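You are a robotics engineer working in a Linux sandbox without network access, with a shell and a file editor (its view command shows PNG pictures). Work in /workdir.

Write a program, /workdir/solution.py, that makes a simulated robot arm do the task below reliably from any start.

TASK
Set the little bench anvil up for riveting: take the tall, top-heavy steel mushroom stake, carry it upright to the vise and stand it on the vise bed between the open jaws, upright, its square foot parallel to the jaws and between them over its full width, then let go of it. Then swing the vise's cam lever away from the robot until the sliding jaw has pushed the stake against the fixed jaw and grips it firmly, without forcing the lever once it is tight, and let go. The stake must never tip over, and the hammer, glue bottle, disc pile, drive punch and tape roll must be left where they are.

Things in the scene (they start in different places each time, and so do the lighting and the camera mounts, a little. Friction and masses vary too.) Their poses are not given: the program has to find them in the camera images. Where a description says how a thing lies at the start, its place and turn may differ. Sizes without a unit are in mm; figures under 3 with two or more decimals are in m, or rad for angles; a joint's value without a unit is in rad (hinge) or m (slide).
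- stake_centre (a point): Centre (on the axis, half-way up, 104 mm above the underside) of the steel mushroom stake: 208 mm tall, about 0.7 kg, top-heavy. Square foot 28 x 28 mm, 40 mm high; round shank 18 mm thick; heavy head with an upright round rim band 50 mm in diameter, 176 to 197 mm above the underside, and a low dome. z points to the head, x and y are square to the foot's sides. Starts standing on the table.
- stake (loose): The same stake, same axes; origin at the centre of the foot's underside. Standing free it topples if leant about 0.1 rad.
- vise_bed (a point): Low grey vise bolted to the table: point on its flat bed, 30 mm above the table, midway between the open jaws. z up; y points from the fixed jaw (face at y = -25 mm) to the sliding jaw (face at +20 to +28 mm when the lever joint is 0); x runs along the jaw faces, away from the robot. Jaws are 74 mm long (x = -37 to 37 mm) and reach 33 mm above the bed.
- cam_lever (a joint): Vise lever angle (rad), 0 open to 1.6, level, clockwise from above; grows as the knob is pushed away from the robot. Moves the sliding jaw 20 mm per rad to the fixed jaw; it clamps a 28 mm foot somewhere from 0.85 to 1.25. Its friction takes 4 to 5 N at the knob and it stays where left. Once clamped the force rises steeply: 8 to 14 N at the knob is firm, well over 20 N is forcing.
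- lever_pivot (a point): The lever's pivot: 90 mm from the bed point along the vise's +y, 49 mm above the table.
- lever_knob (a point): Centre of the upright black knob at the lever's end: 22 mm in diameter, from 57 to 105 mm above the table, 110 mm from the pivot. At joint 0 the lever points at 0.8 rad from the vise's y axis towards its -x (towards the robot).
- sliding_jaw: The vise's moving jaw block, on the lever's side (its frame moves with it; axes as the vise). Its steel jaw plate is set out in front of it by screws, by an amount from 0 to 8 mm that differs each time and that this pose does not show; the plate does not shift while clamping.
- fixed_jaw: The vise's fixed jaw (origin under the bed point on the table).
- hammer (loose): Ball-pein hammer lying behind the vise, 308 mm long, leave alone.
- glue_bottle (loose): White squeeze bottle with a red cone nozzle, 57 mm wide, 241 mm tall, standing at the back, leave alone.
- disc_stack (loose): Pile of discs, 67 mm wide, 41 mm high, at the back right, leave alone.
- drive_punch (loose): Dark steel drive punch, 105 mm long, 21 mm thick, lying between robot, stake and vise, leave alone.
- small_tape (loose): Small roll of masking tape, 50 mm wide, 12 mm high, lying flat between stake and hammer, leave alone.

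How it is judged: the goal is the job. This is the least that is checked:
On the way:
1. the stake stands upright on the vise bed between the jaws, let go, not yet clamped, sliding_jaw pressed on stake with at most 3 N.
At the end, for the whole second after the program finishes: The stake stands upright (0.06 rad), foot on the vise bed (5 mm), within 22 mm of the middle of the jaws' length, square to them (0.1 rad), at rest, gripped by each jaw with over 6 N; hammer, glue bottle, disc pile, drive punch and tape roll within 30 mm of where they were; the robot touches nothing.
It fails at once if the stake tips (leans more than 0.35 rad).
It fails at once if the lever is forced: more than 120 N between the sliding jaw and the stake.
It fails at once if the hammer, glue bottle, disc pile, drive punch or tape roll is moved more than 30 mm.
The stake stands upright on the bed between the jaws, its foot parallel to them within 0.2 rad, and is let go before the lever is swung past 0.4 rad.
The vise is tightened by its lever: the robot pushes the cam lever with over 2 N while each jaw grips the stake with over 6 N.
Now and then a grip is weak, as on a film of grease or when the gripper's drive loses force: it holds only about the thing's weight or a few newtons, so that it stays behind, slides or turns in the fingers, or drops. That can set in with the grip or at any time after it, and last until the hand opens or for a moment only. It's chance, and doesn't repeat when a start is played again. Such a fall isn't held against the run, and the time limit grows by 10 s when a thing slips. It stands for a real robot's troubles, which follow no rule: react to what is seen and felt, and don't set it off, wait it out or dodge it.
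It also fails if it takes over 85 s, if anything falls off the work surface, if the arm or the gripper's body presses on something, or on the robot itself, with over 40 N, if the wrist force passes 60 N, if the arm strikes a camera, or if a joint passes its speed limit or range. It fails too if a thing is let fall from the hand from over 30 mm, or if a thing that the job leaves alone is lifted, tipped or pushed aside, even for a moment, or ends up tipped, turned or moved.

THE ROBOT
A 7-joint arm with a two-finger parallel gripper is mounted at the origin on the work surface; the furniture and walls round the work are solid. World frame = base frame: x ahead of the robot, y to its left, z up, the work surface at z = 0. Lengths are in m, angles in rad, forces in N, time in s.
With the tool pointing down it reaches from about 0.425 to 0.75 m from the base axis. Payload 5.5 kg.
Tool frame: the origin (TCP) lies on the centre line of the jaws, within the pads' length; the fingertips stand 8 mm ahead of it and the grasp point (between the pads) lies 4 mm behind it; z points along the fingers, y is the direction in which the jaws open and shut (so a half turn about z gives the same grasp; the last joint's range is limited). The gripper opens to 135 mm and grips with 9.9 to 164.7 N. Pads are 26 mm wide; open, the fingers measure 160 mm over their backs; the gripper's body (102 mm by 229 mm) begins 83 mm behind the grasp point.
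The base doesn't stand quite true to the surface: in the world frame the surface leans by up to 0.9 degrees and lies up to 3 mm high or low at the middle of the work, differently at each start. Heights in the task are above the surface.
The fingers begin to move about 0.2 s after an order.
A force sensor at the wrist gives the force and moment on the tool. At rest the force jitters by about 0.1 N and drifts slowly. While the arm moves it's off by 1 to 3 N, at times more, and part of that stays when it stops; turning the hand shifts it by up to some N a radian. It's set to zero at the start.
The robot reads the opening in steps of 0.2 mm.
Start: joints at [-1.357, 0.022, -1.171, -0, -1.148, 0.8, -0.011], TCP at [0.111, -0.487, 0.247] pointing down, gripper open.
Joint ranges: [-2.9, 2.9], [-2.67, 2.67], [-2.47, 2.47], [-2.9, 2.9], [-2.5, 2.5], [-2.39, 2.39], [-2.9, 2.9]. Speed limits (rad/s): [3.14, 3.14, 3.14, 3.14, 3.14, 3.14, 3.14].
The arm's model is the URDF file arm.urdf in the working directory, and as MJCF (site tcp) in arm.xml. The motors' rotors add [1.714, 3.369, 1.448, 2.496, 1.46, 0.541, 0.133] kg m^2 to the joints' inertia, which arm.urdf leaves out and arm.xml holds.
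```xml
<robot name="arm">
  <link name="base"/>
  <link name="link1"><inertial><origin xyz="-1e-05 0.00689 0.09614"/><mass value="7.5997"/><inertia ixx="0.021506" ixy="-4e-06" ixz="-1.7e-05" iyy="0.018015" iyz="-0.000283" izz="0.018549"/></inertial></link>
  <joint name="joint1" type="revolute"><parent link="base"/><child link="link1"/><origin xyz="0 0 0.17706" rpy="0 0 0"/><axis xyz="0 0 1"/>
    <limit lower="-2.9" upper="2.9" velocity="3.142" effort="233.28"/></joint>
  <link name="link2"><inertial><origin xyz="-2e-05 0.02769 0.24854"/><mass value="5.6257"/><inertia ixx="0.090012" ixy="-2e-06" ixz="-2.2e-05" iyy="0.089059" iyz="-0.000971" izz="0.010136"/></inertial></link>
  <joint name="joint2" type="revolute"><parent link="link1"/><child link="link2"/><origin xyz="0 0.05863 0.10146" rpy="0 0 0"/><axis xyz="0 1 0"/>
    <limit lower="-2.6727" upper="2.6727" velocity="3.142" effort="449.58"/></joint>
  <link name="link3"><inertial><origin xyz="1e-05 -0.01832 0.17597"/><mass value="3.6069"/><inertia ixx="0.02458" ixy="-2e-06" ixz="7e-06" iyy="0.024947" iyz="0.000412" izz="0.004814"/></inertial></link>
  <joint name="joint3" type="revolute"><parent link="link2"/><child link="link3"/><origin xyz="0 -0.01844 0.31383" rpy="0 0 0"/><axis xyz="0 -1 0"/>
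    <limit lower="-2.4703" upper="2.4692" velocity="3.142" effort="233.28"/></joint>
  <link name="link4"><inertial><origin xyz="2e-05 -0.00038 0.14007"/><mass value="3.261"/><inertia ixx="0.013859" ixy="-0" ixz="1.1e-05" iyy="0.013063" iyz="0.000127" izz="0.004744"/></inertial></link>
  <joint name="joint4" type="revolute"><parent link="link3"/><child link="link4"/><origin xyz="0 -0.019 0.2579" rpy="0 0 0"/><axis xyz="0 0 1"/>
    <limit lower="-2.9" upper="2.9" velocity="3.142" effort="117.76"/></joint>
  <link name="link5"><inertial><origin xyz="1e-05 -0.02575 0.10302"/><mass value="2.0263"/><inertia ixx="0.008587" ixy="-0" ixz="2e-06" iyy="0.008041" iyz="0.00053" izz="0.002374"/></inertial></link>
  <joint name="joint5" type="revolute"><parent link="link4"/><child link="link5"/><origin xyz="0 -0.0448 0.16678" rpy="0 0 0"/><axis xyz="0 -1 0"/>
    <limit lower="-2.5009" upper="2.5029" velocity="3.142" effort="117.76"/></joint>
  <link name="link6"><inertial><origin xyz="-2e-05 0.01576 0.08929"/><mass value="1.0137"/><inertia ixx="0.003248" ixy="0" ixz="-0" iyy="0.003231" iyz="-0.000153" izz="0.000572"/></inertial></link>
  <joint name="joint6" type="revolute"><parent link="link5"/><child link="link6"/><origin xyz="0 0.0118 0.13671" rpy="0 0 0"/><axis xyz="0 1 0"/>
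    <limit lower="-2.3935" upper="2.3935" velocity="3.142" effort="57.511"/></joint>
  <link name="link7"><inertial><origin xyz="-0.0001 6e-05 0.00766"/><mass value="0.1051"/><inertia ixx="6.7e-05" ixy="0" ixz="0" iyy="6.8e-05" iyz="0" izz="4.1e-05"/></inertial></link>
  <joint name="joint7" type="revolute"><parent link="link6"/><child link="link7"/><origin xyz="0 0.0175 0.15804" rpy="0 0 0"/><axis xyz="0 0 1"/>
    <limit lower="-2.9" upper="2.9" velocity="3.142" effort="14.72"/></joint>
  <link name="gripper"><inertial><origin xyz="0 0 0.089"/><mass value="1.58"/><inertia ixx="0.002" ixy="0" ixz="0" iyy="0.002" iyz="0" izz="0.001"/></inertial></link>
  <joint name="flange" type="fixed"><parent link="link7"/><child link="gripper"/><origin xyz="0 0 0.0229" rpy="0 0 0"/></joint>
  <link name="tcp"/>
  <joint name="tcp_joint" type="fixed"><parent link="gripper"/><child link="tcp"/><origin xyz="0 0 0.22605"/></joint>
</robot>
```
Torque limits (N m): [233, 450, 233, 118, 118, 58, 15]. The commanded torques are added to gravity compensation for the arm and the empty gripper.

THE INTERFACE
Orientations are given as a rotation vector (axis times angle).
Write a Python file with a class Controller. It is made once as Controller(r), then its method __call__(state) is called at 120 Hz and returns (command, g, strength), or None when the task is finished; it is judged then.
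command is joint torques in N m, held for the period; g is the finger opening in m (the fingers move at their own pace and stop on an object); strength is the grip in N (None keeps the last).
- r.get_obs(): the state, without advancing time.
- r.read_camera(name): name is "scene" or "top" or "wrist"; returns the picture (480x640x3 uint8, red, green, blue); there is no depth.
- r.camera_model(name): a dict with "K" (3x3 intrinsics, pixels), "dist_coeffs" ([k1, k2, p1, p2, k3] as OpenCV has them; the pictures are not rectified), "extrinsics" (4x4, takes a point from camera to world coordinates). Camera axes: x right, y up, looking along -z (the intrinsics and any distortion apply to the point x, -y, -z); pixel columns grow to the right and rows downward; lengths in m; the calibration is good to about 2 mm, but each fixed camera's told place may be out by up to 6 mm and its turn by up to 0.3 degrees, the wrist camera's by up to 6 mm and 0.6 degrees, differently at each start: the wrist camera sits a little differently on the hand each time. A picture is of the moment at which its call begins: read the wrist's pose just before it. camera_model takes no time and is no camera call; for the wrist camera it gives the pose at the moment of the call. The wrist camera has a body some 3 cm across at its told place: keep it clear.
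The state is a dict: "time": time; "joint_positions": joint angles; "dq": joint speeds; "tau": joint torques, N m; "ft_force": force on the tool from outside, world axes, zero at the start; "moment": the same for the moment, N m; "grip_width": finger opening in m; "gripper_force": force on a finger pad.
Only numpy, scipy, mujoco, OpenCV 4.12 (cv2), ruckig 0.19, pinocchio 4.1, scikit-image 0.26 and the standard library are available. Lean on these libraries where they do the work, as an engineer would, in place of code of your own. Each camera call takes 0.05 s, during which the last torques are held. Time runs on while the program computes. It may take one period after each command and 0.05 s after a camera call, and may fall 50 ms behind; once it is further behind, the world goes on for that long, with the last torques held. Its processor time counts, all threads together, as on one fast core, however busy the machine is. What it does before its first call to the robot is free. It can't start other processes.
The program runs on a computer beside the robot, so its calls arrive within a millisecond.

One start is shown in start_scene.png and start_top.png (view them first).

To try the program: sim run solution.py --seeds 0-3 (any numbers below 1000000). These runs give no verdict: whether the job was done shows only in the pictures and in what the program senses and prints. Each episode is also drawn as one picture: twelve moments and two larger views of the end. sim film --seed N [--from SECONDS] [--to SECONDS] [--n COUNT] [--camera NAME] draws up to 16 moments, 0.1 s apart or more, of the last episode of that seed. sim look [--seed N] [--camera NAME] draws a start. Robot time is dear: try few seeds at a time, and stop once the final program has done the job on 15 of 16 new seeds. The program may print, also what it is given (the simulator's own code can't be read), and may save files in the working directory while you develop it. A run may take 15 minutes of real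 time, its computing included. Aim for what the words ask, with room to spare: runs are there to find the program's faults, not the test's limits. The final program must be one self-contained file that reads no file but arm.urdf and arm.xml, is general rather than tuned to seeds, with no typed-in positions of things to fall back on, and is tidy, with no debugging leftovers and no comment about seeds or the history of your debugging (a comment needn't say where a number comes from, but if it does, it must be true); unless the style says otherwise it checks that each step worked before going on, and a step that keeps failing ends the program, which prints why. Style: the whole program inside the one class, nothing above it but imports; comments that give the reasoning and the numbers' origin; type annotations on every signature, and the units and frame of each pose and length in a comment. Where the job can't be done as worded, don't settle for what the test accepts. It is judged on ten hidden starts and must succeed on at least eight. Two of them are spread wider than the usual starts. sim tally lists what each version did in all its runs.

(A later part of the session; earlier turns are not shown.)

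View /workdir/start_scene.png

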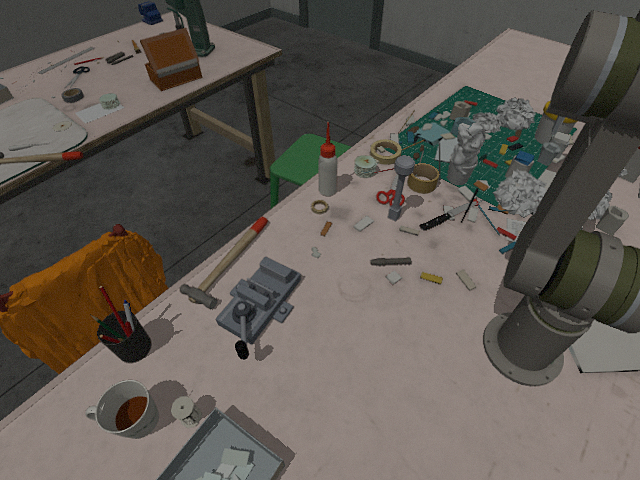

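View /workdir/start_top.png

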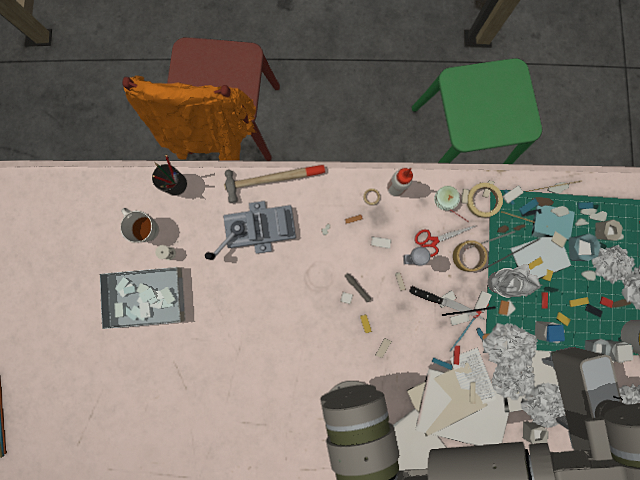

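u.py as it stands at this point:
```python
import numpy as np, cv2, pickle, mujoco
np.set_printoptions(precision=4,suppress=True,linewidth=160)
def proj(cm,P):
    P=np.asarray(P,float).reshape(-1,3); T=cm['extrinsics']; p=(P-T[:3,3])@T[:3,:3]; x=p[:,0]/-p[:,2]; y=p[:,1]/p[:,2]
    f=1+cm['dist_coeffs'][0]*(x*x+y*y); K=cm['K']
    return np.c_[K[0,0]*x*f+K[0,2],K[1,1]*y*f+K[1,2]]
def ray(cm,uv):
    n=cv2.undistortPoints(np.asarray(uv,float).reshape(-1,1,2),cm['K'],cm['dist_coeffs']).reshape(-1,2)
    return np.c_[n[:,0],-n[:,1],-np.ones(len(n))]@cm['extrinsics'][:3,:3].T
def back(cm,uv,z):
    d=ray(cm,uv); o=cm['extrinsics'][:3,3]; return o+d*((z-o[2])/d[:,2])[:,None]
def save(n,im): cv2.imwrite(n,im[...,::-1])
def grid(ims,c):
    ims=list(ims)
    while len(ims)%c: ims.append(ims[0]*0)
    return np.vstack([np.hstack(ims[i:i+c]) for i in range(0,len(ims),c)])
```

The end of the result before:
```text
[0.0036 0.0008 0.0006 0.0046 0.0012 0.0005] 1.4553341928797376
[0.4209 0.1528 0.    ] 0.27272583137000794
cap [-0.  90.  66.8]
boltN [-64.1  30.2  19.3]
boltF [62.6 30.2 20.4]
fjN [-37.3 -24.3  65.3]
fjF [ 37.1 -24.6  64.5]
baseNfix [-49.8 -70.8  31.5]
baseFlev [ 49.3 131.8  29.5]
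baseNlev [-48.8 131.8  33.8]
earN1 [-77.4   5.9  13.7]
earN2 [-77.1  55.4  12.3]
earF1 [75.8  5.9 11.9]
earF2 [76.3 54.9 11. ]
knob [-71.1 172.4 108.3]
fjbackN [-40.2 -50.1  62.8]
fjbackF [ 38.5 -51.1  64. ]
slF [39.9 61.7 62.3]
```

```bash
cd /workdir; cat > vis.py <<'E'
import numpy as np, cv2
from scipy.optimize import least_squares
from scipy.spatial.transform import Rotation
class Vis:
    @staticmethod
    def box(x0,x1,y0,y1,z0,z1):
        return np.array([(x,y,z) for x in (x0,x1) for y in (y0,y1) for z in (z0,z1)])/1000
    @staticmethod
    def turned(profile,n=24):
        a=np.arange(n)*2*np.pi/n
        return np.vstack([np.c_[r*np.cos(a),r*np.sin(a),np.full(n,z)] for r,z in profile])/1000
    @staticmethod
    def project(cam,P):
        T=cam['extrinsics'];K=cam['K']
        p=(P-T[:3,3])@T[:3,:3]
        x,y=p[...,0]/-p[...,2],p[...,1]/p[...,2]
        f=1+cam['dist_coeffs'][0]*np.minimum(x*x+y*y,2)
        return np.stack([K[0,0]*x*f+K[0,2],K[1,1]*y*f+K[1,2]],-1)
    def outline(s,cam,parts,step,proud=0):
        """parts: list of world vertex arrays -> weights (n,m), normals"""
        V=np.vstack(parts); uv=s.project(cam,V); first=np.cumsum([0]+[len(p) for p in parts])
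        hulls=[a+cv2.convexHull(uv[a:b].astype('f4'),returnPoints=False)[:,0] for a,b in zip(first,first[1:])]
        I,J,T,N,O=[],[],[],[],[]
        for k,i in enumerate(hulls):
            j=np.roll(i,-1); d=uv[j]-uv[i]; l=np.hypot(*d.T)+1e-9; c=np.r_[0,np.cumsum(l)]
            at=np.arange(step/2,c[-1],step); e=np.searchsorted(c,at)-1
            n=np.c_[d[e,1],-d[e,0]]/l[e,None]; t=(at-c[e])/l[e]
            I.append(i[e]);J.append(j[e]);T.append(t);N.append(n);O.append(np.full(len(e),k))
        I,J,T,N,O=map(np.concatenate,(I,J,T,N,O))
        p=uv[I]+(uv[J]-uv[I])*T[:,None]+N*1.0; keep=np.ones(len(p),bool)
        for k,i in enumerate(hulls):
            d=uv[np.roll(i,-1)]-uv[i]; n=np.c_[d[:,1],-d[:,0]]
            inside=(p@n.T<(n*uv[i]).sum(1)).all(1)
            keep&=~inside|(O==k)|(O>=len(parts)-proud)
        return I[keep],J[keep],T[keep,None],N[keep]
    def field(s,im,blur):
        L=np.log(cv2.GaussianBlur(im.astype('f4'),(0,0),.7)+25)
        gx,gy=cv2.Sobel(L,-1,1,0,scale=1/8),cv2.Sobel(L,-1,0,1,scale=1/8)
        xx,yy,xy=[cv2.transform(a,np.ones((1,3))/3) for a in (gx*gx,gy*gy,gx*gy)]
        F=np.dstack([xx-yy,2*xy])/(xx+yy+.03**2)[...,None]
        return cv2.GaussianBlur(F,(0,0),blur) if blur else F
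    def scan(s,views,parts,shifts,step):
        sc=[]
        for cam,F in views:
            I,J,T,N=s.outline(cam,parts,step); V=np.vstack(parts); P=V[I]+(V[J]-V[I])*T
            uv=s.project(cam,P); G=np.stack([(s.project(cam,P+.01*e)-s.project(cam,P-.01*e))/.02 for e in np.eye(3)[:2]])
            m=(uv+(shifts@G.reshape(2,-1)).reshape(len(shifts),-1,2)).astype('f4')
            f=cv2.remap(F,m,None,cv2.INTER_LINEAR)
            sc.append(f.reshape(len(shifts),-1)@np.c_[N[:,0]**2-N[:,1]**2,2*N[:,0]*N[:,1]].ravel().astype('f4')/len(P))
        return np.mean(sc,0)
    def search(s,pics,shape,yaws,keep=6):
        C=[(c,s.field(im,1.2)) for c,im in pics]; Fn=[(c,s.field(im,0)) for c,im in pics]
        g=lambda h,d:np.mgrid[-h:h+d/2:d,-h:h+d/2:d].reshape(2,-1).T
        cand=[]; sh=g(.06,.006)
        for x in np.arange(.34,.75,.12):
            for y in np.arange(-.36,.5,.12):
                for w in yaws:
                    sc=s.scan(C,shape(x,y,w),sh,5); k=sc.argmax(); cand.append((sc[k],x+sh[k,0],y+sh[k,1],w))
        cand.sort(reverse=True); out=[]; sh=g(.009,.0015)
        for _,x,y,w in cand[:keep]:
            best=(-1,)
            for v in (w+np.linspace(-.06,.06,5) if len(yaws)>1 else yaws):
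                sc=s.scan(Fn,shape(x,y,v),sh,2); k=sc.argmax(); best=max(best,(sc[k],x+sh[k,0],y+sh[k,1],v))
            out.append(best)
        return np.array(sorted(out,reverse=True))
v=Vis()
def place(parts,x,y,w,z=0):
    R=Rotation.from_euler('z',w).as_matrix(); return [p@R.T+[x,y,z] for p in parts]
STAKE=[v.box(-14,14,-14,14,0,40),v.turned([(9,40),(9,160)]),v.turned([(9,158),(25,176),(25,197),(21,203),(8,208)])]
BOTTLE=[v.turned([(28.5,0),(28.5,135),(22,148)]),v.turned([(20,148),(20,172)]),v.turned([(7,172),(2,241)])]
def vise(a):
    k=np.array([-.11*np.sin(.8-a),.09+.11*np.cos(.8-a),0])
    return [v.box(-49,49,-70,130,0,30),v.box(-76,76,5,55,0,12),v.box(-39,39,-51,-25,30,63),v.turned([(11,57),(11,105)])+k]
E
cat > t1.py <<'E'
from u import *; from vis import *; import time
cv2.setNumThreads(1)
ims=[]
for k in range(14):
    d=pickle.load(open(f'd/p{k}.pkl','rb')); pics=[d['top'],d['scene']]; im=[p[1].copy() for p in pics]
    for n,sh,yaws in (('S',STAKE,[0]),('B',BOTTLE,[0]),('V',vise(.05),np.arange(-.7,.71,.1))):
        t=time.time(); f=lambda x,y,w:place(sh,x,y,w); o=v.search(pics,f,yaws)
        other=[r for r in o if np.hypot(*(r[1:3]-o[0,1:3]))>.03]
        print(k,n,o[0].round(3),other[0].round(3) if other else '',round(time.time()-t,2))
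        for (c,_),i in zip(pics,im):
            P=f(*o[0,1:]);I,J,T,N=v.outline(c,P,3);V=np.vstack(P)
            for u in v.project(c,V[I]+(V[J]-V[I])*T).round().astype(int): i[u[1],u[0]]=(0,255,0)
    ims.append(cv2.resize(im[1][110:400,150:550],None,fx=1.5,fy=1.5))
save('a.png',grid(ims[:12],3))
E
OMP_NUM_THREADS=1 python t1.py
```

View /workdir/a.png

```text
0 S [ 0.611  0.547 -0.117  0.   ] [ 0.284  0.463 -0.212  0.   ] 0.12
0 B [ 0.691  0.661 -0.108  0.   ] [0.391 0.662 0.537 0.   ] 0.1
0 V [0.66  0.42  0.159 0.26 ] [ 0.207  0.64  -0.352 -0.53 ] 1.02
1 S [ 0.411  0.584 -0.102  0.   ] [0.294 0.544 0.009 0.   ] 0.09
1 B [ 0.461  0.679 -0.084  0.   ] [0.331 0.666 0.546 0.   ] 0.11
1 V [ 0.576  0.534  0.183 -0.3  ]  1.68
2 S [ 0.618  0.549 -0.062  0.   ] [0.232 0.664 0.522 0.   ] 0.15
2 B [ 0.58   0.691 -0.085  0.   ] [ 0.385  0.556 -0.072  0.   ] 0.14
2 V [0.667 0.552 0.141 0.03 ] [ 0.249  0.65  -0.372 -0.23 ] 1.07
3 S [ 0.583  0.415 -0.082  0.   ] [ 0.28  0.42 -0.04  0.  ] 0.16
3 B [ 0.561  0.696 -0.084  0.   ] [0.38  0.67  0.534 0.   ] 0.16
3 V [ 0.634  0.458  0.182 -0.13 ]  1.23
4 S [ 0.467  0.612 -0.156  0.   ] [ 0.323  0.636 -0.052  0.   ] 0.13
4 B [ 0.752  0.649 -0.057  0.   ] [0.357 0.661 0.536 0.   ] 0.13
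4 V [ 0.542  0.54   0.042 -0.27 ] [0.219 0.644 0.093 0.33 ] 1.24
5 S [ 0.41   0.549 -0.142  0.   ] [ 0.288  0.609 -0.058  0.   ] 0.12
5 B [0.545 0.543 0.008 0.   ] [0.391 0.661 0.542 0.   ] 0.17
5 V [ 0.49   0.55   0.184 -0.23 ]  1.64
6 S [ 0.578  0.544 -0.123  0.   ] [ 0.315  0.466 -0.21   0.   ] 0.18
6 B [ 0.608  0.694 -0.013  0.   ] [0.346 0.658 0.539 0.   ] 0.15
6 V [ 0.62   0.481  0.194 -0.1  ]  1.67
7 S [ 0.537  0.558 -0.06   0.   ] [0.251 0.486 0.14  0.   ] 0.2
7 B [ 0.53   0.686 -0.132  0.   ] [0.342 0.661 0.549 0.   ] 0.18
7 V [ 0.579  0.487  0.063 -0.17 ]  1.21
8 S [ 0.54   0.597 -0.272  0.   ] [ 0.26   0.634 -0.124  0.   ] 0.13
8 B [ 0.558  0.646 -0.135  0.   ] [0.365 0.667 0.533 0.   ] 0.13
8 V [0.633 0.562 0.208 0.2  ] [ 0.229  0.429 -0.33   0.73 ] 1.11
9 S [ 0.475  0.592 -0.168  0.   ] [0.25  0.448 0.288 0.   ] 0.17
9 B [ 0.521  0.68  -0.104  0.   ] [0.362 0.664 0.539 0.   ] 0.13
9 V [0.521 0.454 0.206 0.17 ] [0.265 0.598 0.171 0.13 ] 1.04
10 S [ 0.64   0.44  -0.117  0.   ] [0.369 0.444 0.076 0.   ] 0.1
10 B [ 0.636  0.66  -0.124  0.   ] [0.366 0.66  0.54  0.   ] 0.1
10 V [ 0.688  0.598  0.008 -0.14 ] [ 0.238  0.613  0.122 -0.13 ] 1.0
11 S [ 0.483  0.555 -0.165  0.   ] [0.273 0.448 0.148 0.   ] 0.12
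11 B [ 0.577  0.639 -0.109  0.   ] [0.399 0.649 0.536 0.   ] 0.15
11 V [ 0.603  0.436  0.074 -0.3  ] [ 0.249  0.398 -0.057 -0.3  ] 1.33
12 S [ 0.513  0.483 -0.171  0.   ] [0.241 0.664 0.524 0.   ] 0.11
12 B [ 0.664  0.674 -0.084  0.   ] [0.358 0.665 0.533 0.   ] 0.12
12 V [ 0.619  0.411  0.267 -0.23 ] [ 0.233  0.637 -0.372 -0.46 ] 1.14
13 S [ 0.433  0.576 -0.186  0.   ] [0.325 0.448 0.237 0.   ] 0.13
13 B [ 0.524  0.684 -0.078  0.   ] [0.375 0.662 0.539 0.   ] 0.11
13 V [ 0.524  0.438  0.172 -0.16 ]  1.11
```

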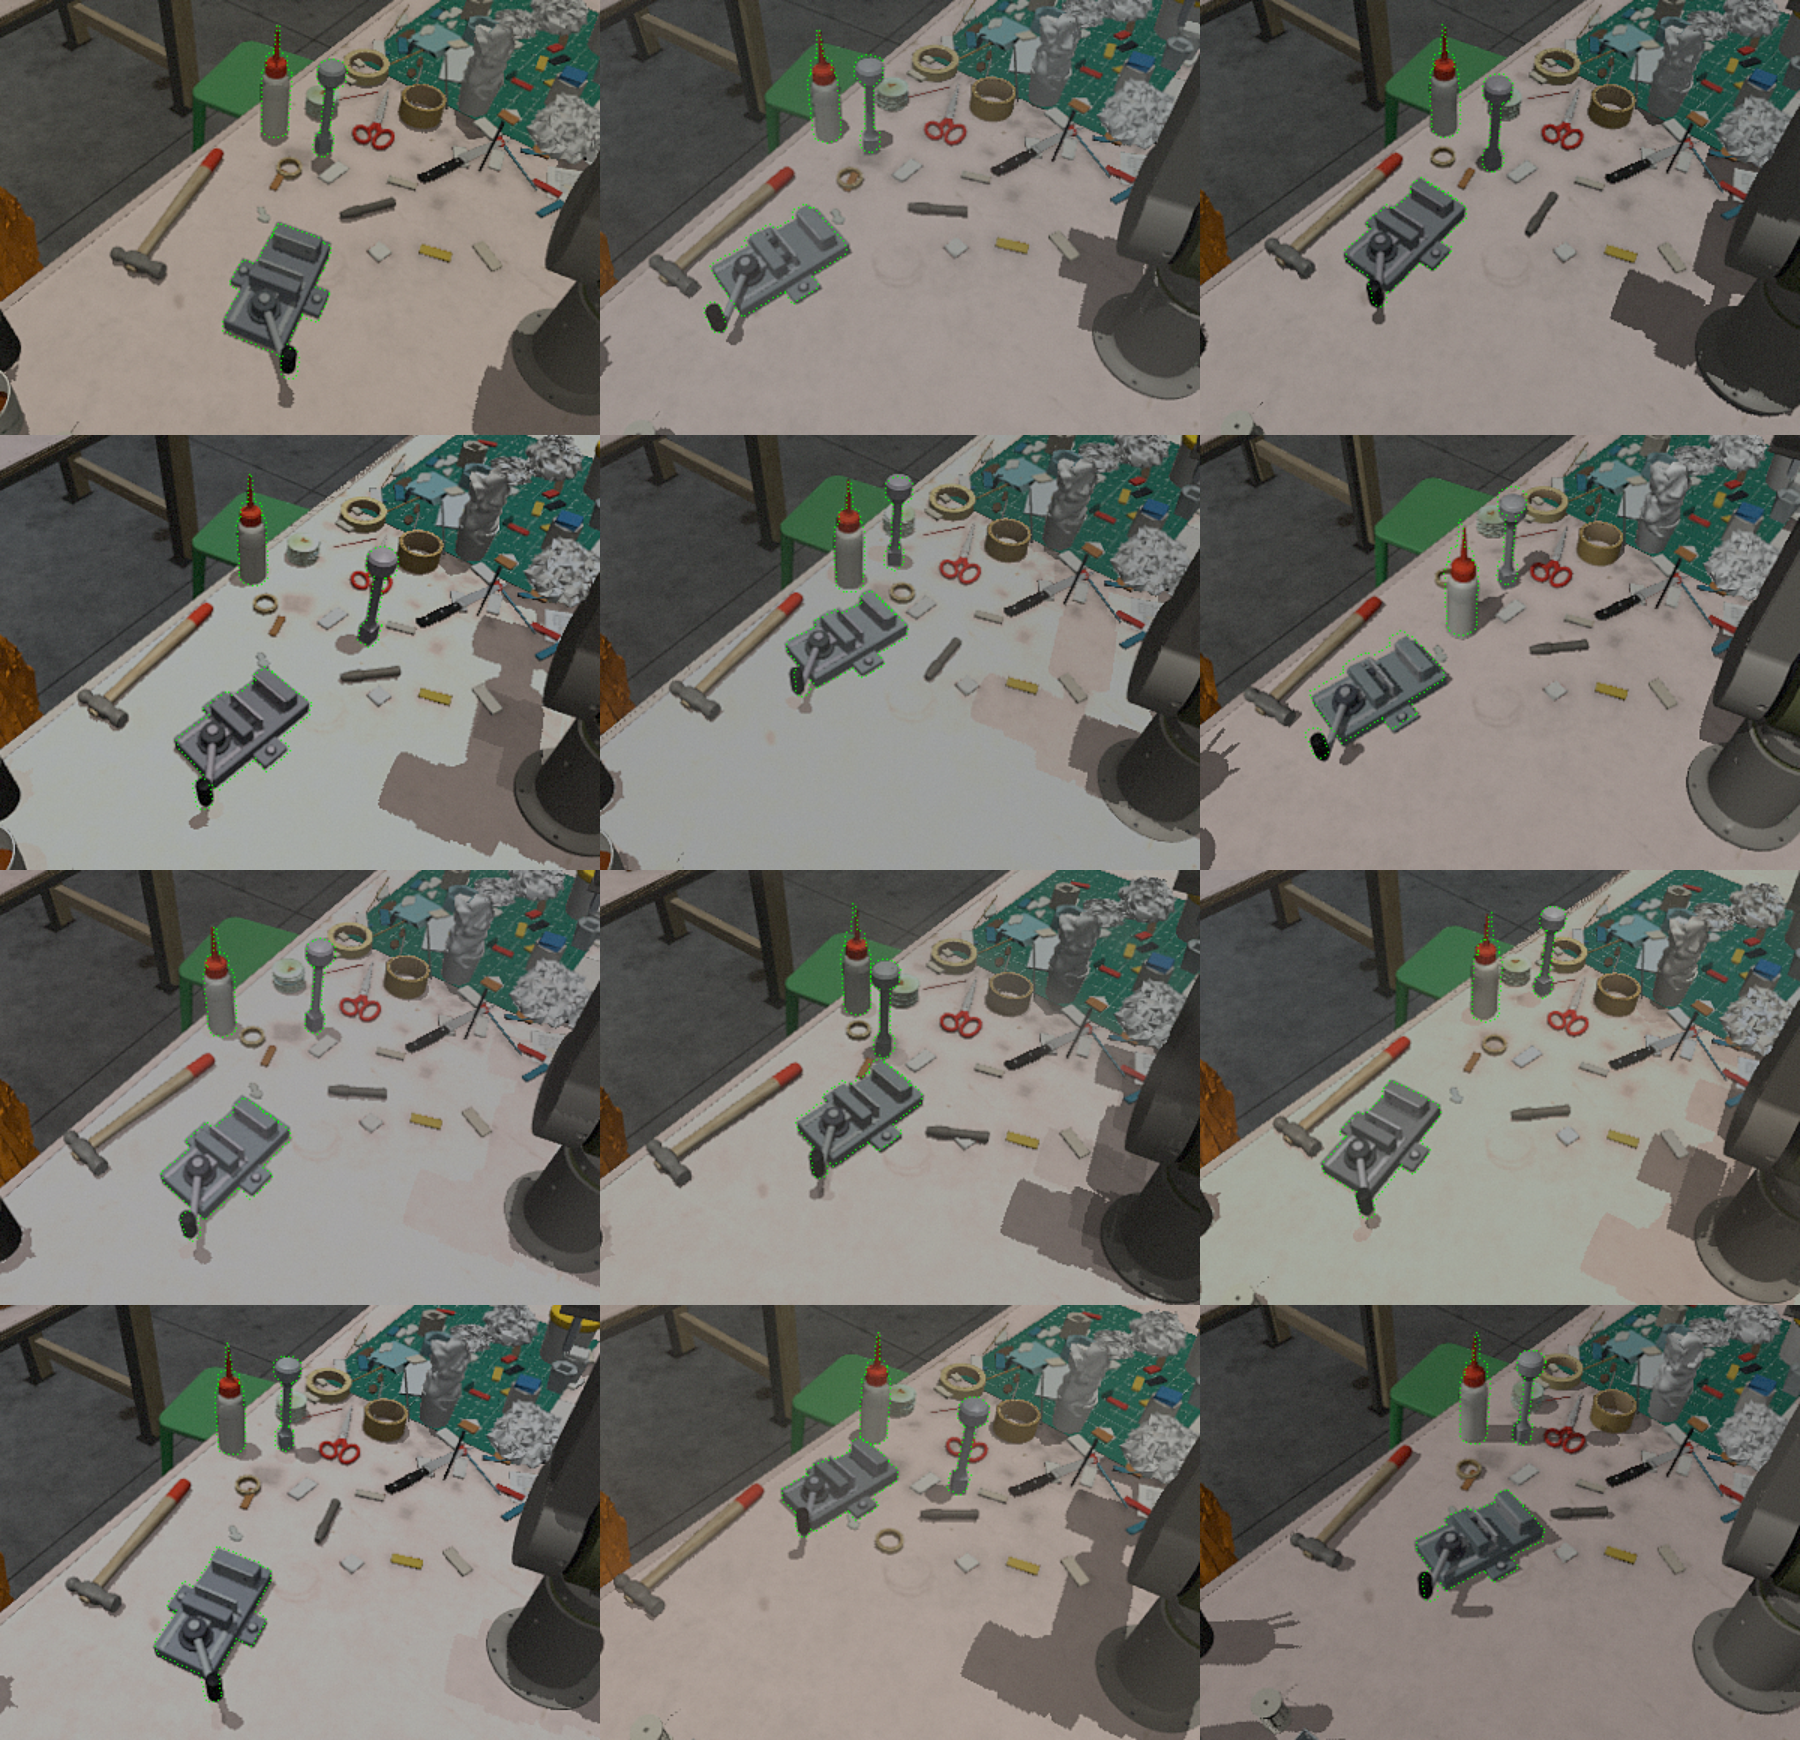

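```bash
cd /workdir; cat > solution.py <<'E'
from collections import deque
from typing import Any, Callable, Generator, Sequence

import cv2
import mujoco
import numpy as np
from ruckig import ControlInterface, InputParameter, OutputParameter, Result, Ruckig
from scipy.ndimage import maximum_filter
from scipy.optimize import least_squares
from scipy.spatial.transform import Rotation


class Controller:
    class Failed(Exception):
        """A step that could not be made to work."""

    Steps = Generator[None, None, Any]
    Parts = list[np.ndarray]
    Picture = dict[str, Any]

    DT = 1 / 120
    COULOMB = np.array([11.4, 27.2, 11.9, 7.9, 5.2, 4.7, 0.9])
    VISCOUS = np.array([5.5, 15.2, 6.1, 6.9, 3.7, 1.9, 0.5])
    LOAD_FRICTION = 0.09
    OMEGA = 35.0

    CAMERA, TABLE, VISE, LEVER, STAKE = slice(0, 6), slice(6, 9), slice(9, 12), 12, slice(13, 19)
    GRIP_HEIGHT = 0.170
    CLEAR = 0.30
    GRIP = 40.0

    def __init__(self, r: Any) -> None:
        cv2.setNumThreads(1)
        self.r = r
        self.model = mujoco.MjModel.from_xml_path("arm.xml")
        self.model.opt.disableflags |= mujoco.mjtDisableBit.mjDSBL_CONSTRAINT
        self.data = mujoco.MjData(self.model)
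        self.stake_parts = [
            self.box(-14, 14, -14, 14, 0, 40),
            self.turned([(9, 40), (9, 160)]),
            self.turned([(9, 158), (25, 176), (25, 197), (21, 203), (8, 208)])]
        self.bottle_parts = [
            self.turned([(28.5, 0), (28.5, 135), (22, 148)]),
            self.turned([(20, 148), (20, 172)]),
            self.turned([(7, 172), (2, 241)])]
        self.vise_parts = [
            self.box(-49, 49, -70, 130, 0, 30),
            self.box(-76, 76, 5, 55, 0, 12),
            self.box(-39, 39, -51, -25, 30, 63)]
        self.knob_part = self.turned([(11, 57), (11, 105)])
        self.belief = np.zeros(19)
        self.bottle = np.zeros(2)

        self.state = r.get_obs()
        self.q_ref = np.array(self.state["joint_positions"])
        self.v_ref = np.zeros(7)
        position, rotation, _ = self.kinematics(self.q_ref)
        self.pose = np.r_[position, np.arctan2(-rotation[1, 0], -rotation[0, 0]), 0.0]
        self.q_ref = self.solve(self.pose, self.q_ref, 10)
        self.error_sum = np.zeros(7)
        self.payload = 0.0
        self.limp = False
        self.opening, self.strength = 0.135, self.GRIP
        self.forces = deque([np.zeros(3)], maxlen=30)
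        self.steps = self.job()

    def __call__(self, state: dict[str, Any]) -> tuple[np.ndarray, float, float] | None:
        self.state = state
        self.forces.append(np.array(state["ft_force"]))
        try:
            next(self.steps)
        except StopIteration:
            return None
        except self.Failed as why:
            print(f"Stopped at {state['time']:.1f} s: {why}")
            return None
        return self.torque(), self.opening, self.strength

    def note(self, text: str) -> None:
        print(f"{self.state['time']:5.1f} s  {text}")

    # ---- arm

    def kinematics(self, q: np.ndarray) -> tuple[np.ndarray, np.ndarray, np.ndarray]:
        self.data.qpos[:] = q
        mujoco.mj_kinematics(self.model, self.data)
        mujoco.mj_comPos(self.model, self.data)
        jacobian = np.zeros((6, 7))
        mujoco.mj_jacSite(self.model, self.data, jacobian[:3], jacobian[3:], 0)
        return self.data.site_xpos[0].copy(), self.data.site_xmat[0].reshape(3, 3).copy(), jacobian

    @staticmethod
    def attitude(pose: np.ndarray) -> np.ndarray:
        return Rotation.from_euler("ZY", [pose[3], np.pi + pose[4]]).as_matrix()

    def solve(self, pose: np.ndarray, q: np.ndarray, rounds: int) -> np.ndarray:
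        goal = self.attitude(pose)
        posture = np.array([0, 0, 0, 0, 0.7, 1.0, 0])
        for _ in range(rounds):
            position, rotation, jacobian = self.kinematics(q)
            error = np.r_[pose[:3] - position, Rotation.from_matrix(goal @ rotation.T).as_rotvec(),
                          -0.05 * posture @ q]
            rows = np.vstack([jacobian, 0.05 * posture])
            step = np.linalg.solve(rows.T @ rows + 1e-6 * np.eye(7), rows.T @ error)
            q = q + step / max(1.0, np.abs(step).max() / 0.2)
        return q

    def torque(self) -> np.ndarray:
        q, dq = self.state["joint_positions"], self.state["dq"]
        q_next = self.solve(self.pose, self.q_ref, 2)
        v_next = (q_next - self.q_ref) / self.DT
        a_ref = np.clip((v_next - self.v_ref) / self.DT, -25, 25)
        error = self.q_ref - q
        self.q_ref, self.v_ref = q_next, v_next
        load = self.kinematics(q)[2][2] * self.payload
        if self.limp:
            return load
        self.data.qvel[:] = self.data.qacc[:] = 0
        mujoco.mj_inverse(self.model, self.data)
        gravity = self.data.qfrc_inverse.copy()
        self.data.qvel[:] = v_next
        self.data.qacc[:] = a_ref + self.OMEGA ** 2 * error + 1.5 * self.OMEGA * (v_next - dq)
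        mujoco.mj_inverse(self.model, self.data)
        dry = self.COULOMB + self.LOAD_FRICTION * np.abs(gravity + load)
        friction = dry * np.tanh((v_next + 8 * error) / 0.008) + self.VISCOUS * v_next
        return self.data.qfrc_inverse - gravity + friction + load

    def force(self, samples: int = 2) -> np.ndarray:
        return np.mean(list(self.forces)[-samples:], axis=0)

    def tcp(self) -> np.ndarray:
        return self.kinematics(self.state["joint_positions"])[0]

    def wait(self, seconds: float) -> Steps:
        for _ in range(round(seconds / self.DT)):
            yield

    def rest(self) -> Steps:
        self.limp = True
        yield
        self.limp = False

    def follow(self, path: Callable[[float], np.ndarray], speed: float, accel: float = 1.0,
               stop: Callable[[], bool] = lambda: False) -> Steps:
        points = np.array([path(s) for s in np.linspace(0, 1, 21)])
        strides = np.diff(points, axis=0) * [1, 1, 1, 0.2, 0.45]
        length = max(20 * np.linalg.norm(strides, axis=1).max(), 1e-6)
        timer, now, out = Ruckig(1, self.DT), InputParameter(1), OutputParameter(1)
        now.current_position, now.target_position = [0.0], [length]
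        now.max_velocity, now.max_acceleration, now.max_jerk = [speed], [accel], [8 * accel]
        stopped, result = False, Result.Working
        while result == Result.Working:
            if not stopped and stop():
                stopped = True
                now.control_interface = ControlInterface.Velocity
                now.max_acceleration, now.max_jerk = [2.5], [100.0]
            result = timer.update(now, out)
            out.pass_to_input(now)
            self.pose = path(out.new_position[0] / length)
            yield
        return stopped

    def move(self, goal: Sequence[float], speed: float = 0.4, accel: float = 1.2,
             stop: Callable[[], bool] = lambda: False) -> Steps:
        start, way = self.pose.copy(), np.array(goal) - self.pose
        return (yield from self.follow(lambda s: start + s * way, speed, accel, stop))

    def move_z(self, height: float, speed: float = 0.25, accel: float = 1.0,
               stop: Callable[[], bool] = lambda: False) -> Steps:
        return (yield from self.move(np.r_[self.pose[:2], height, self.pose[3:]], speed, accel, stop))

    def fingers(self, opening: float, strength: float) -> Steps:
        self.opening, self.strength = opening, strength
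        yield from self.wait(0.3)
        for _ in range(25):
            before = self.state["grip_width"]
            yield from self.wait(0.1)
            if abs(self.state["grip_width"] - before) < 0.0003:
                break

    # ---- shapes

    @staticmethod
    def box(x0: float, x1: float, y0: float, y1: float, z0: float, z1: float) -> np.ndarray:
        return np.array([(x, y, z) for x in (x0, x1) for y in (y0, y1) for z in (z0, z1)]) / 1000

    @staticmethod
    def turned(profile: list[tuple[float, float]]) -> np.ndarray:
        angle = np.arange(24) * np.pi / 12
        return np.vstack([np.c_[r * np.cos(angle), r * np.sin(angle), np.full(24, z)]
                          for r, z in profile]) / 1000

    @staticmethod
    def placed(parts: Parts, frame: np.ndarray) -> Parts:
        return [part @ frame[:3, :3].T + frame[:3, 3] for part in parts]

    def frame(self, belief: np.ndarray, x: float, y: float, yaw: float, z: float = 0.0,
              lean_x: float = 0.0, lean_y: float = 0.0) -> np.ndarray:
        height, slope_x, slope_y = belief[self.TABLE]
        frame = np.eye(4)
        frame[:3, :3] = (cv2.Rodrigues(np.array([slope_y - lean_y, lean_x - slope_x, 0.0]))[0]
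                         @ cv2.Rodrigues(np.array([0.0, 0.0, yaw]))[0])
        frame[:3, 3] = x, y, z + height + slope_x * (x - 0.55) + slope_y * y
        return frame

    def vise_point(self, point: Sequence[float]) -> np.ndarray:
        return (self.frame(self.belief, *self.belief[self.VISE]) @ np.r_[point, 1.0])[:3]

    def stake_point(self, height: float) -> np.ndarray:
        return (self.frame(self.belief, *self.belief[self.STAKE]) @ [0, 0, height, 1.0])[:3]

    @staticmethod
    def knob(angle: float) -> np.ndarray:
        return np.array([-0.11 * np.sin(0.8 - angle), 0.09 + 0.11 * np.cos(0.8 - angle), 0.0])

    def shape(self, thing: str, belief: np.ndarray) -> Parts:
        if thing == "stake":
            return self.placed(self.stake_parts, self.frame(belief, *belief[self.STAKE]))
        parts = self.vise_parts + [self.knob_part + self.knob(belief[self.LEVER])]
        return self.placed(parts, self.frame(belief, *belief[self.VISE]))

    # ---- pictures

    def snap(self, name: str) -> Steps:
        yield from self.wait(0.1)
        yield from self.rest()
        camera = self.r.camera_model(name)
        position, rotation, _ = self.kinematics(self.r.get_obs()["joint_positions"])
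        image = self.r.read_camera(name)
        picture = {"camera": camera, "wrist": name == "wrist", "image": image}
        light = np.log(cv2.GaussianBlur(image.astype(np.float32), (0, 0), 0.7) + 25)
        gx, gy = cv2.Sobel(light, -1, 1, 0, scale=1 / 8), cv2.Sobel(light, -1, 0, 1, scale=1 / 8)
        xx, yy, xy = (cv2.transform(a, np.ones((1, 3)) / 3) for a in (gx * gx, gy * gy, gx * gy))
        hidden = np.zeros(image.shape[:2], np.uint8)
        if name == "wrist":
            half = 500 * self.state["grip_width"]
            hidden[335:] = 1
            for side in (-1, 1):
                finger = self.box(-13, 13, side * half, side * (half + 18), -70, 8)
                pixels = self.project(self.seen_from(picture, self.belief), finger @ rotation.T + position)
                cv2.fillConvexPoly(hidden, cv2.convexHull(pixels.astype(np.int32)), 1)
            hidden = cv2.dilate(hidden, np.ones((17, 17), np.uint8))
        edges = np.dstack([xx - yy, 2 * xy]) * (1 - hidden)[..., None]
        picture["sharp"] = edges
        picture["edges"] = edges / (xx + yy + 0.03 ** 2)[..., None]
        return picture

    def seen_from(self, picture: Picture, belief: np.ndarray) -> dict[str, np.ndarray]:
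        if not picture["wrist"]:
            return picture["camera"]
        mount = np.eye(4)
        mount[:3, 3], mount[:3, :3] = belief[self.CAMERA][:3], cv2.Rodrigues(belief[self.CAMERA][3:])[0]
        return {**picture["camera"], "extrinsics": picture["camera"]["extrinsics"] @ mount}

    @staticmethod
    def project(camera: dict[str, np.ndarray], points: np.ndarray) -> np.ndarray:
        pose, lens = camera["extrinsics"], camera["K"]
        local = (points - pose[:3, 3]) @ pose[:3, :3]
        plane = local[:, :2] / local[:, 2:] * [-1, 1]
        r2 = np.minimum((plane ** 2).sum(axis=1, keepdims=True), 2.0)
        k1, k2 = camera["dist_coeffs"][:2]
        return plane * (1 + k1 * r2 + k2 * r2 ** 2) * [lens[0, 0], lens[1, 1]] + lens[:2, 2]

    def outline(self, camera: dict[str, np.ndarray], parts: Parts,
                spacing: float) -> tuple[Callable[[Parts], np.ndarray], np.ndarray]:
        pixels = self.project(camera, np.vstack(parts))
        first = np.cumsum([0] + [len(part) for part in parts])
        hulls = [a + cv2.convexHull(pixels[a:b].astype(np.float32), returnPoints=False)[:, 0]
                 for a, b in zip(first, first[1:])]
        samples, walls = [], []
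        for hull in hulls:
            ahead = np.roll(hull, -1)
            side = pixels[ahead] - pixels[hull]
            length = np.hypot(*side.T) + 1e-9
            normal = np.c_[side[:, 1], -side[:, 0]] / length[:, None]
            run = np.r_[0, np.cumsum(length)]
            at = np.arange(spacing / 2, run[-1], spacing)
            k = np.searchsorted(run, at) - 1
            samples.append((hull[k], ahead[k], ((at - run[k]) / length[k])[:, None], normal[k]))
            walls.append((normal, (normal * pixels[hull]).sum(axis=1)))
        start, end, share, normals = map(np.concatenate, zip(*samples))
        outside = pixels[start] + share * (pixels[end] - pixels[start]) + normals
        free = np.all([(outside @ normal.T > offset).any(axis=1) for normal, offset in walls], axis=0)
        start, end, share = start[free], end[free], share[free]

        def points(moved: list[np.ndarray]) -> np.ndarray:
            corners = np.vstack(moved)
            return corners[start] + share * (corners[end] - corners[start])
        return points, normals[free]

    @staticmethod
    def edge_along(edges: np.ndarray, pixels: np.ndarray, normals: np.ndarray) -> np.ndarray:
        found = cv2.remap(edges, pixels.astype(np.float32), None, cv2.INTER_LINEAR)
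        nx, ny = normals.T.astype(np.float32)
        return found[..., 0] * (nx * nx - ny * ny) + found[..., 1] * (2 * nx * ny)

    def scan(self, picture: Picture, parts: Parts, shifts: np.ndarray, spacing: float = 2.0,
             layer: str = "edges") -> np.ndarray:
        camera = self.seen_from(picture, self.belief)
        points, normals = self.outline(camera, parts, spacing)
        at = points(parts)
        rate = np.stack([self.project(camera, at + d) - self.project(camera, at - d)
                         for d in 0.01 * np.eye(3)[:2]]).reshape(2, -1) / 0.02
        pixels = self.project(camera, at) + (shifts @ rate).reshape(len(shifts), -1, 2)
        return self.edge_along(picture[layer], pixels, normals).mean(axis=1)

    @staticmethod
    def grid(reach: float, count: int) -> np.ndarray:
        return np.mgrid[-reach:reach:count * 1j, -reach:reach:count * 1j].reshape(2, -1).T

    def search(self, pictures: list[Picture], parts: Parts, yaws: np.ndarray) -> tuple[float, np.ndarray]:
        for picture in pictures:
            picture["soft"] = cv2.GaussianBlur(picture["edges"], (0, 0), 1.2)
        wide, close = self.grid(0.06, 21), self.grid(0.015, 21)
        rough = []
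        for x in np.arange(0.34, 0.75, 0.12):
            for y in np.arange(-0.36, 0.5, 0.12):
                for yaw in yaws:
                    there = self.placed(parts, self.frame(self.belief, x, y, yaw))
                    score = sum(maximum_filter(self.scan(p, there, wide, 5.0, "soft").reshape(21, 21), 2)
                                for p in pictures).ravel()
                    rough.append((score.max(), *([x, y] + wide[score.argmax()]), yaw))
        fine = []
        for _, x, y, yaw in sorted(rough, reverse=True)[:8]:
            for turn in (yaw + np.linspace(-0.06, 0.06, 5) if len(yaws) > 1 else yaws):
                there = self.placed(parts, self.frame(self.belief, x, y, turn))
                scores = np.array([self.scan(p, there, close) for p in pictures])
                fine.append((scores.max(axis=1).mean(),
                             *([x, y] + close[scores.argmax(axis=1)].mean(axis=0)), turn))
        best = max(fine)
        return best[0], np.array(best[1:])

    def fit(self, views: list[tuple[str, Picture]], spread: np.ndarray, reach: float) -> list[float]:
        free = spread > 0
        prior = self.belief.copy()

        def trial(change: np.ndarray) -> np.ndarray:
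            belief = prior.copy()
            belief[free] += change * spread[free]
            return belief

        shifts = self.grid(reach, 31)
        nudges = [np.r_[shifts[self.scan(p, self.shape(thing, prior), shifts, 3.0).argmax()], 0]
                  for thing, p in views]
        change = np.zeros(free.sum())
        for window in (4.0, 3.0, 2.0, 1.5, 1.5):
            matches = []
            for (thing, picture), nudge in zip(views, nudges):
                camera, parts = self.seen_from(picture, self.belief), self.shape(thing, self.belief)
                points, normals = self.outline(camera, parts, 2.5)
                pixels = self.project(camera, points(parts) + nudge)
                steps = np.linspace(-2, 2, 41)[:, None] * window
                profile = self.edge_along(picture["sharp"], pixels + steps[..., None] * normals, normals)
                strength = profile.clip(0) / (profile.clip(0) + 0.02 ** 2)
                peak = (profile >= np.roll(profile, 1, 0)) & (profile >= np.roll(profile, -1, 0))
                worth = strength * peak * np.exp(-0.5 * (steps / window) ** 2)
                k, column = worth.argmax(axis=0).clip(3, 37), np.arange(len(pixels))
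                near = k + np.arange(-3, 4)[:, None]
                mass = profile[near, column].clip(1e-12)
                offset = (mass * steps[near, 0]).sum(axis=0) / mass.sum(axis=0)
                matches.append((points, normals, pixels + offset[:, None] * normals, worth[k, column]))
            nudges = np.zeros((len(views), 3))

            def misfit(change: np.ndarray) -> np.ndarray:
                belief = trial(change)
                shapes = {thing: self.shape(thing, belief) for thing in {thing for thing, _ in views}}
                rows = [change]
                for (thing, picture), (points, normals, target, weight) in zip(views, matches):
                    pixels = self.project(self.seen_from(picture, belief), points(shapes[thing]))
                    miss = ((pixels - target) * normals).sum(axis=1)
                    rows.append(0.7 * weight * miss / (1 + (2 * miss / window) ** 2) ** 0.25)
                return np.concatenate(rows)

            change = least_squares(misfit, change, method="trf", max_nfev=5, x_scale="jac").x
            self.belief = trial(change)
        return [float(self.scan(p, self.shape(thing, self.belief), np.zeros((1, 2)))[0]) for thing, p in views]

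    def turn_foot(self, pictures: list[Picture]) -> None:
        yaws, scores = np.arange(-np.pi / 4, np.pi / 4, 0.05), []
        for yaw in yaws:
            self.belief[15] = yaw
            parts = self.shape("stake", self.belief)
            scores.append(sum(self.scan(p, parts, self.grid(0.001, 3), 1.0).max() for p in pictures))
        self.belief[15] = yaws[np.argmax(scores)]

    def look(self, target: np.ndarray, height: float, yaw: float, tilt: float) -> Steps:
        pose = np.r_[0, 0, height, yaw, tilt]
        rotation = self.attitude(pose)
        eye, sight = rotation @ [0.082, -0.016, -0.186], rotation @ [-0.15, 0.0, 1.0]
        pose[:2] = (target - eye - sight * (target[2] - height - eye[2]) / sight[2])[:2]
        yield from self.move(pose, 0.45, 1.5)
        return (yield from self.snap("wrist"))

    # ---- the job

    def job(self) -> Steps:
        yield from self.survey()
        yield from self.measure()
        yield from self.pick()
        yield from self.carry()
        yield from self.stand()
        yield from self.clamp()

    def survey(self) -> Steps:
        pictures = [(yield from self.snap("top")), (yield from self.snap("scene"))]
        yield from self.rest()
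        scores = {}
        scores["stake"], self.belief[13:16] = self.search(pictures, self.stake_parts, np.zeros(1))
        scores["bottle"], bottle = self.search(pictures, self.bottle_parts, np.zeros(1))
        scores["vise"], self.belief[self.VISE] = self.search(
            pictures, self.vise_parts + [self.knob_part + self.knob(0.04)], np.arange(-0.7, 0.71, 0.1))
        self.bottle = bottle[:2]
        self.note(f"{scores} {self.belief[9:16].round(3)} {self.bottle.round(3)}")

    def measure(self) -> Steps:
        yield from self.move_z(self.CLEAR + 0.02)
        stake, vise = self.stake_point(0.08), self.vise_point([0, 0.045, 0.03])
        yaw = self.belief[11]
        self.opening = 0.135
        yield from self.move([0.4, -0.3, self.CLEAR + 0.02, -0.9, 0], 0.45, 1.5)
        views = [("stake", (yield from self.look(stake, self.CLEAR, -1.0, -0.3)))]
        views.append(("vise", (yield from self.look(vise, self.CLEAR - 0.02, yaw - 1.0, 0))))
        views.append(("vise", (yield from self.look(vise, self.CLEAR - 0.02, yaw + 0.3, -0.2))))
        views.append(("vise", (yield from self.look(vise, self.CLEAR - 0.02, yaw + 2.0, 0))))
        views.append(("stake", (yield from self.look(stake, self.CLEAR, 1.0, -0.3))))
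        views.append(("stake", (yield from self.look(stake, self.CLEAR - 0.02, 0.0, -0.25))))
        yield from self.rest()
        spread = np.r_[[0.004] * 3, [0.007] * 3, 0.003, 0.01, 0.01, 0.02, 0.02, 0.1, 0.1, 0.02, 0.02, 0.3, 0, 0, 0]
        self.fit(views, spread, 0.025)
        self.turn_foot([p for thing, p in views if thing == "stake"])
        scores = self.fit(views, spread, 0.001)
        self.note(f"{np.round(scores, 2)} {self.belief.round(4)}")

    def pick(self) -> Steps:
        head = self.stake_point(0.187)
        turn = (self.belief[11] - self.belief[15] + np.pi / 4) % (np.pi / 2) - np.pi / 4
        self.turn = turn
        bed = self.vise_point([0, 0, 0.03])

        def room(at: np.ndarray, yaw: float) -> float:
            off = self.bottle - at[:2]
            along, across = off @ [np.cos(yaw), np.sin(yaw)], off @ [-np.sin(yaw), np.cos(yaw)]
            return np.hypot(max(abs(along) - 0.02, 0), max(abs(across) - 0.07, 0))
        yaw = max(np.linspace(-1.5, 1.5, 31), key=lambda a: min(room(head, a), room(bed, a + turn), 0.08)
                  - 0.005 * abs(a + turn - self.belief[11]))
        self.opening = 0.08
        yield from self.move([*head[:2], self.CLEAR - 0.03, yaw, 0])
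        yield from self.move_z(self.stake_point(0.225)[2])
        picture = yield from self.snap("wrist")
        yield from self.rest()
        scores = self.fit([("stake", picture)], np.r_[np.zeros(13), 0.003, 0.003, 0, 0, 0, 0], 0.002)
        self.note(f"close {scores} {(self.stake_point(0.187) - head).round(4)}")
        head = self.stake_point(0.187)
        yield from self.move([*head[:2], self.stake_point(self.GRIP_HEIGHT)[2], yaw, 0], 0.12)
        yield from self.wait(0.2)
        self.tare = self.force(12)
        yield from self.fingers(0.0, self.GRIP)
        self.note(f"grip {self.state['grip_width']} {self.state['gripper_force']} {self.force() - self.tare}")
        self.hang = self.stake_point(0) - self.pose[:3]
        self.payload = 6.9
        yield from self.move_z(self.pose[2] + 0.01, 0.05, 0.5)
        yield from self.wait(0.2)
        self.note(f"weight {self.force(12) - self.tare}")
        yield from self.move_z(self.pose[2] + 0.07, 0.15, 0.5)

    def carry(self) -> Steps:
        spot = self.vise_point([0, -0.0025 - 0.01 * self.belief[self.LEVER], 0.03])
        hang = Rotation.from_euler("z", self.turn).apply(self.hang)
        self.seat = spot - hang
        start, goal = self.pose.copy(), np.r_[self.seat + [0, 0, 0.048], self.pose[3] + self.turn, 0]
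        way = goal - start
        side = np.r_[-way[1], way[0], 0, 0, 0] / np.hypot(*way[:2])
        need = min(0.115, *(np.linalg.norm(p[:2] - self.bottle) - 0.003 for p in (start, goal)))
        for bulge in sorted(np.arange(-0.1, 0.25, 0.01), key=abs):
            def path(s: float) -> np.ndarray:
                return start + s * way + bulge * np.sin(np.pi * s) * side
            if min(np.linalg.norm(path(s)[:2] - self.bottle) for s in np.linspace(0, 1, 50)) > need:
                break
        else:
            raise self.Failed("no way round the bottle")
        yield from self.snap("wrist")
        yield from self.follow(path, 0.2, 0.5)
        yield from self.snap("wrist")

    def stand(self) -> Steps:
        yield from self.wait(0.2)
        hanging = self.force(12)[2]
        touch = lambda: self.force()[2] - hanging > 4
        hit = yield from self.move_z(self.seat[2] + 0.006, 0.05, 0.5, touch)
        if not hit:
            hit = yield from self.move_z(self.seat[2] - 0.008, 0.01, 0.3, touch)
        self.payload = 0
        yield from self.wait(0.1)
        self.note(f"touch {hit} {self.tcp() - self.seat} {self.force() - self.tare}")
        yield from self.fingers(0.08, self.GRIP)
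        yield from self.move_z(self.CLEAR)
        self.belief[self.STAKE] = *self.vise_point([0, -0.003, 0])[:2], self.belief[11], 0.03, 0, 0
        picture = yield from self.look(self.stake_point(0.08), self.CLEAR, self.belief[11], -0.2)
        yield from self.rest()
        scores = self.fit([("stake", picture)], np.r_[np.zeros(13), 0.01, 0.01, 0.1, 0, 0, 0], 0.015)
        local = np.linalg.inv(self.frame(self.belief, *self.belief[self.VISE])) @ np.r_[self.stake_point(0), 1]
        self.note(f"stood {scores} {local.round(4)} {self.belief[15] - self.belief[11]}")

    def clamp(self) -> Steps:
        def at(angle: float) -> np.ndarray:
            return np.r_[self.vise_point(self.knob(angle) + [0, 0, 0.078]),
                         self.belief[11] + np.pi / 2 + 0.8 - angle, 0]

        def angle() -> float:
            return self.belief[11] + np.pi / 2 + 0.8 - self.pose[3]

        def swing(goal: float, speed: float, limit: float) -> Controller.Steps:
            start = angle()
            return self.follow(lambda s: at(start + s * (goal - start)), speed, 0.5, lambda: push() > limit)

        def push(samples: int = 2) -> float:
            return -(self.force(samples) - tare)[:2] @ [np.sin(self.pose[3]), -np.cos(self.pose[3])]

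        start = at(self.belief[self.LEVER])
        self.opening, self.strength = 0.042, 100.0
        yield from self.move(np.r_[start[:2], self.CLEAR, start[3:]])
        yield from self.move_z(start[2] + 0.05)
        yield from self.move_z(start[2], 0.1)
        yield from self.wait(0.2)
        tare = self.force(12)
        yield from swing(0.8, 0.12, 12)
        self.note(f"swung {angle()} {push()}")
        hit = yield from swing(1.5, 0.03, 11)
        yield from self.wait(0.3)
        loaded = push(12)
        self.note(f"tight {hit} {angle()} {loaded}")
        yield from swing(angle() - 0.08, 0.06, 99)
        yield from self.wait(0.3)
        self.note(f"free {push(12)}")
        yield from self.move_z(self.CLEAR)
        picture = yield from self.look(self.vise_point([0, 0.05, 0.08]), self.CLEAR, 1.0, -0.1)
        yield from self.rest()
        scores = self.fit([("stake", picture)], np.r_[np.zeros(13), 0.01, 0.01, 0.1, 0, 0, 0], 0.015)
        local = np.linalg.inv(self.frame(self.belief, *self.belief[self.VISE])) @ np.r_[self.stake_point(0), 1]
        self.note(f"end {scores} {local.round(4)} {self.belief[15] - self.belief[11]}")
E
cat > tail.py <<'E'


Base = Controller
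class Controller(Base):
    def __init__(s, r):
        s.L=[]; s.P=[]; s.N=[]; super().__init__(r)
    def snap(s,name):
        p=yield from super().snap(name)
        s.P.append(dict(t=s.state['time'],name=name,camera=p['camera'],image=p['image'],q=s.state['joint_positions'],w=s.state['grip_width'],belief=s.belief.copy()))
        return p
    def fit(s,*a,**k):
        o=super().fit(*a,**k); s.P[-1]['after']=s.belief.copy(); return o
    def __call__(s,st):
        import pickle,traceback
        try: o=super().__call__(st)
        except Exception: print(traceback.format_exc()); o=None
        s.L.append(np.r_[st['time'],s.pose,s.tcp(),st['ft_force'],st['moment'],st['grip_width'],st['gripper_force'],s.q_ref,st['joint_positions'],st['dq']])
        if o is None:
            tag='%d_%d'%(s.P[0]['camera']['extrinsics'][0,3]*1e4,s.P[0]['camera']['extrinsics'][1,3]*1e4); print('tag',tag)
            pickle.dump((s.P,np.array(s.L),s.belief),open(f'd/r{tag}.pkl','wb'))
        return o
E
cat > go.sh <<'E'
cat solution.py tail.py $2 > dev.py; sim run dev.py --seeds $1
E
time sh go.sh 1
```

```text
seed 1: ran (38.12 s, 1.98 s of it while the program computed)
  peaks (forces smoothed over 0.04 s; joint_speed as a share of its limit): {'wrist_N': 12.18, 'joint_speed': 0.86}
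  printed:
      0.3 s  {'stake': np.float32(0.6437235), 'bottle': np.float32(0.8025197), 'vise': np.float32(0.7495932)} [ 0.419  0.158  0.26   0.     0.547 -0.118  0.   ] [ 0.656 -0.1  ]
     11.5 s  [0.76 0.76 0.74 0.76 0.73 0.72] [ 1.300e-03  1.600e-03 -4.800e-03  3.700e-03 -4.700e-03 -3.500e-03
     -2.000e-04 -1.360e-02  5.800e-03  4.198e-01  1.533e-01  2.683e-01
      8.080e-02  5.478e-01 -1.253e-01 -6.045e-01  0.000e+00  0.000e+00
      0.000e+00]
     13.7 s  close [0.610770583152771] [-0.0003 -0.0013 -0.    ]
     15.1 s  grip 0.048556 39.989925047630095 [ 1.03897878 -0.51774679 -2.30752406]
     15.7 s  weight [ 0.2822998  -0.24060042 -7.20122222]
     21.4 s  touch True [-7.65551827e-05  2.25318758e-06 -1.77251387e-03] [ 0.89606136 -0.42622019 -0.38689878]
     23.7 s  stood [0.6077969074249268] [-0.0019 -0.0035  0.03    1.    ] 0.04183174101446219
     29.1 s  swung 0.8000000000000003 3.8507957374162562
     33.8 s  tight True 1.3538693839443299 9.913275205331827
     34.6 s  free -0.52073555034248
     36.8 s  end [0.5361273884773254] [-0.0016 -0.009   0.03    1.    ] 0.06765386751689073
    tag 3910_964
seed 1 drawn, picture: /workdir/pics/film_16_1.png
1 run

real	1m23.434s
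user	0m0.065s
sys	0m0.000s
```

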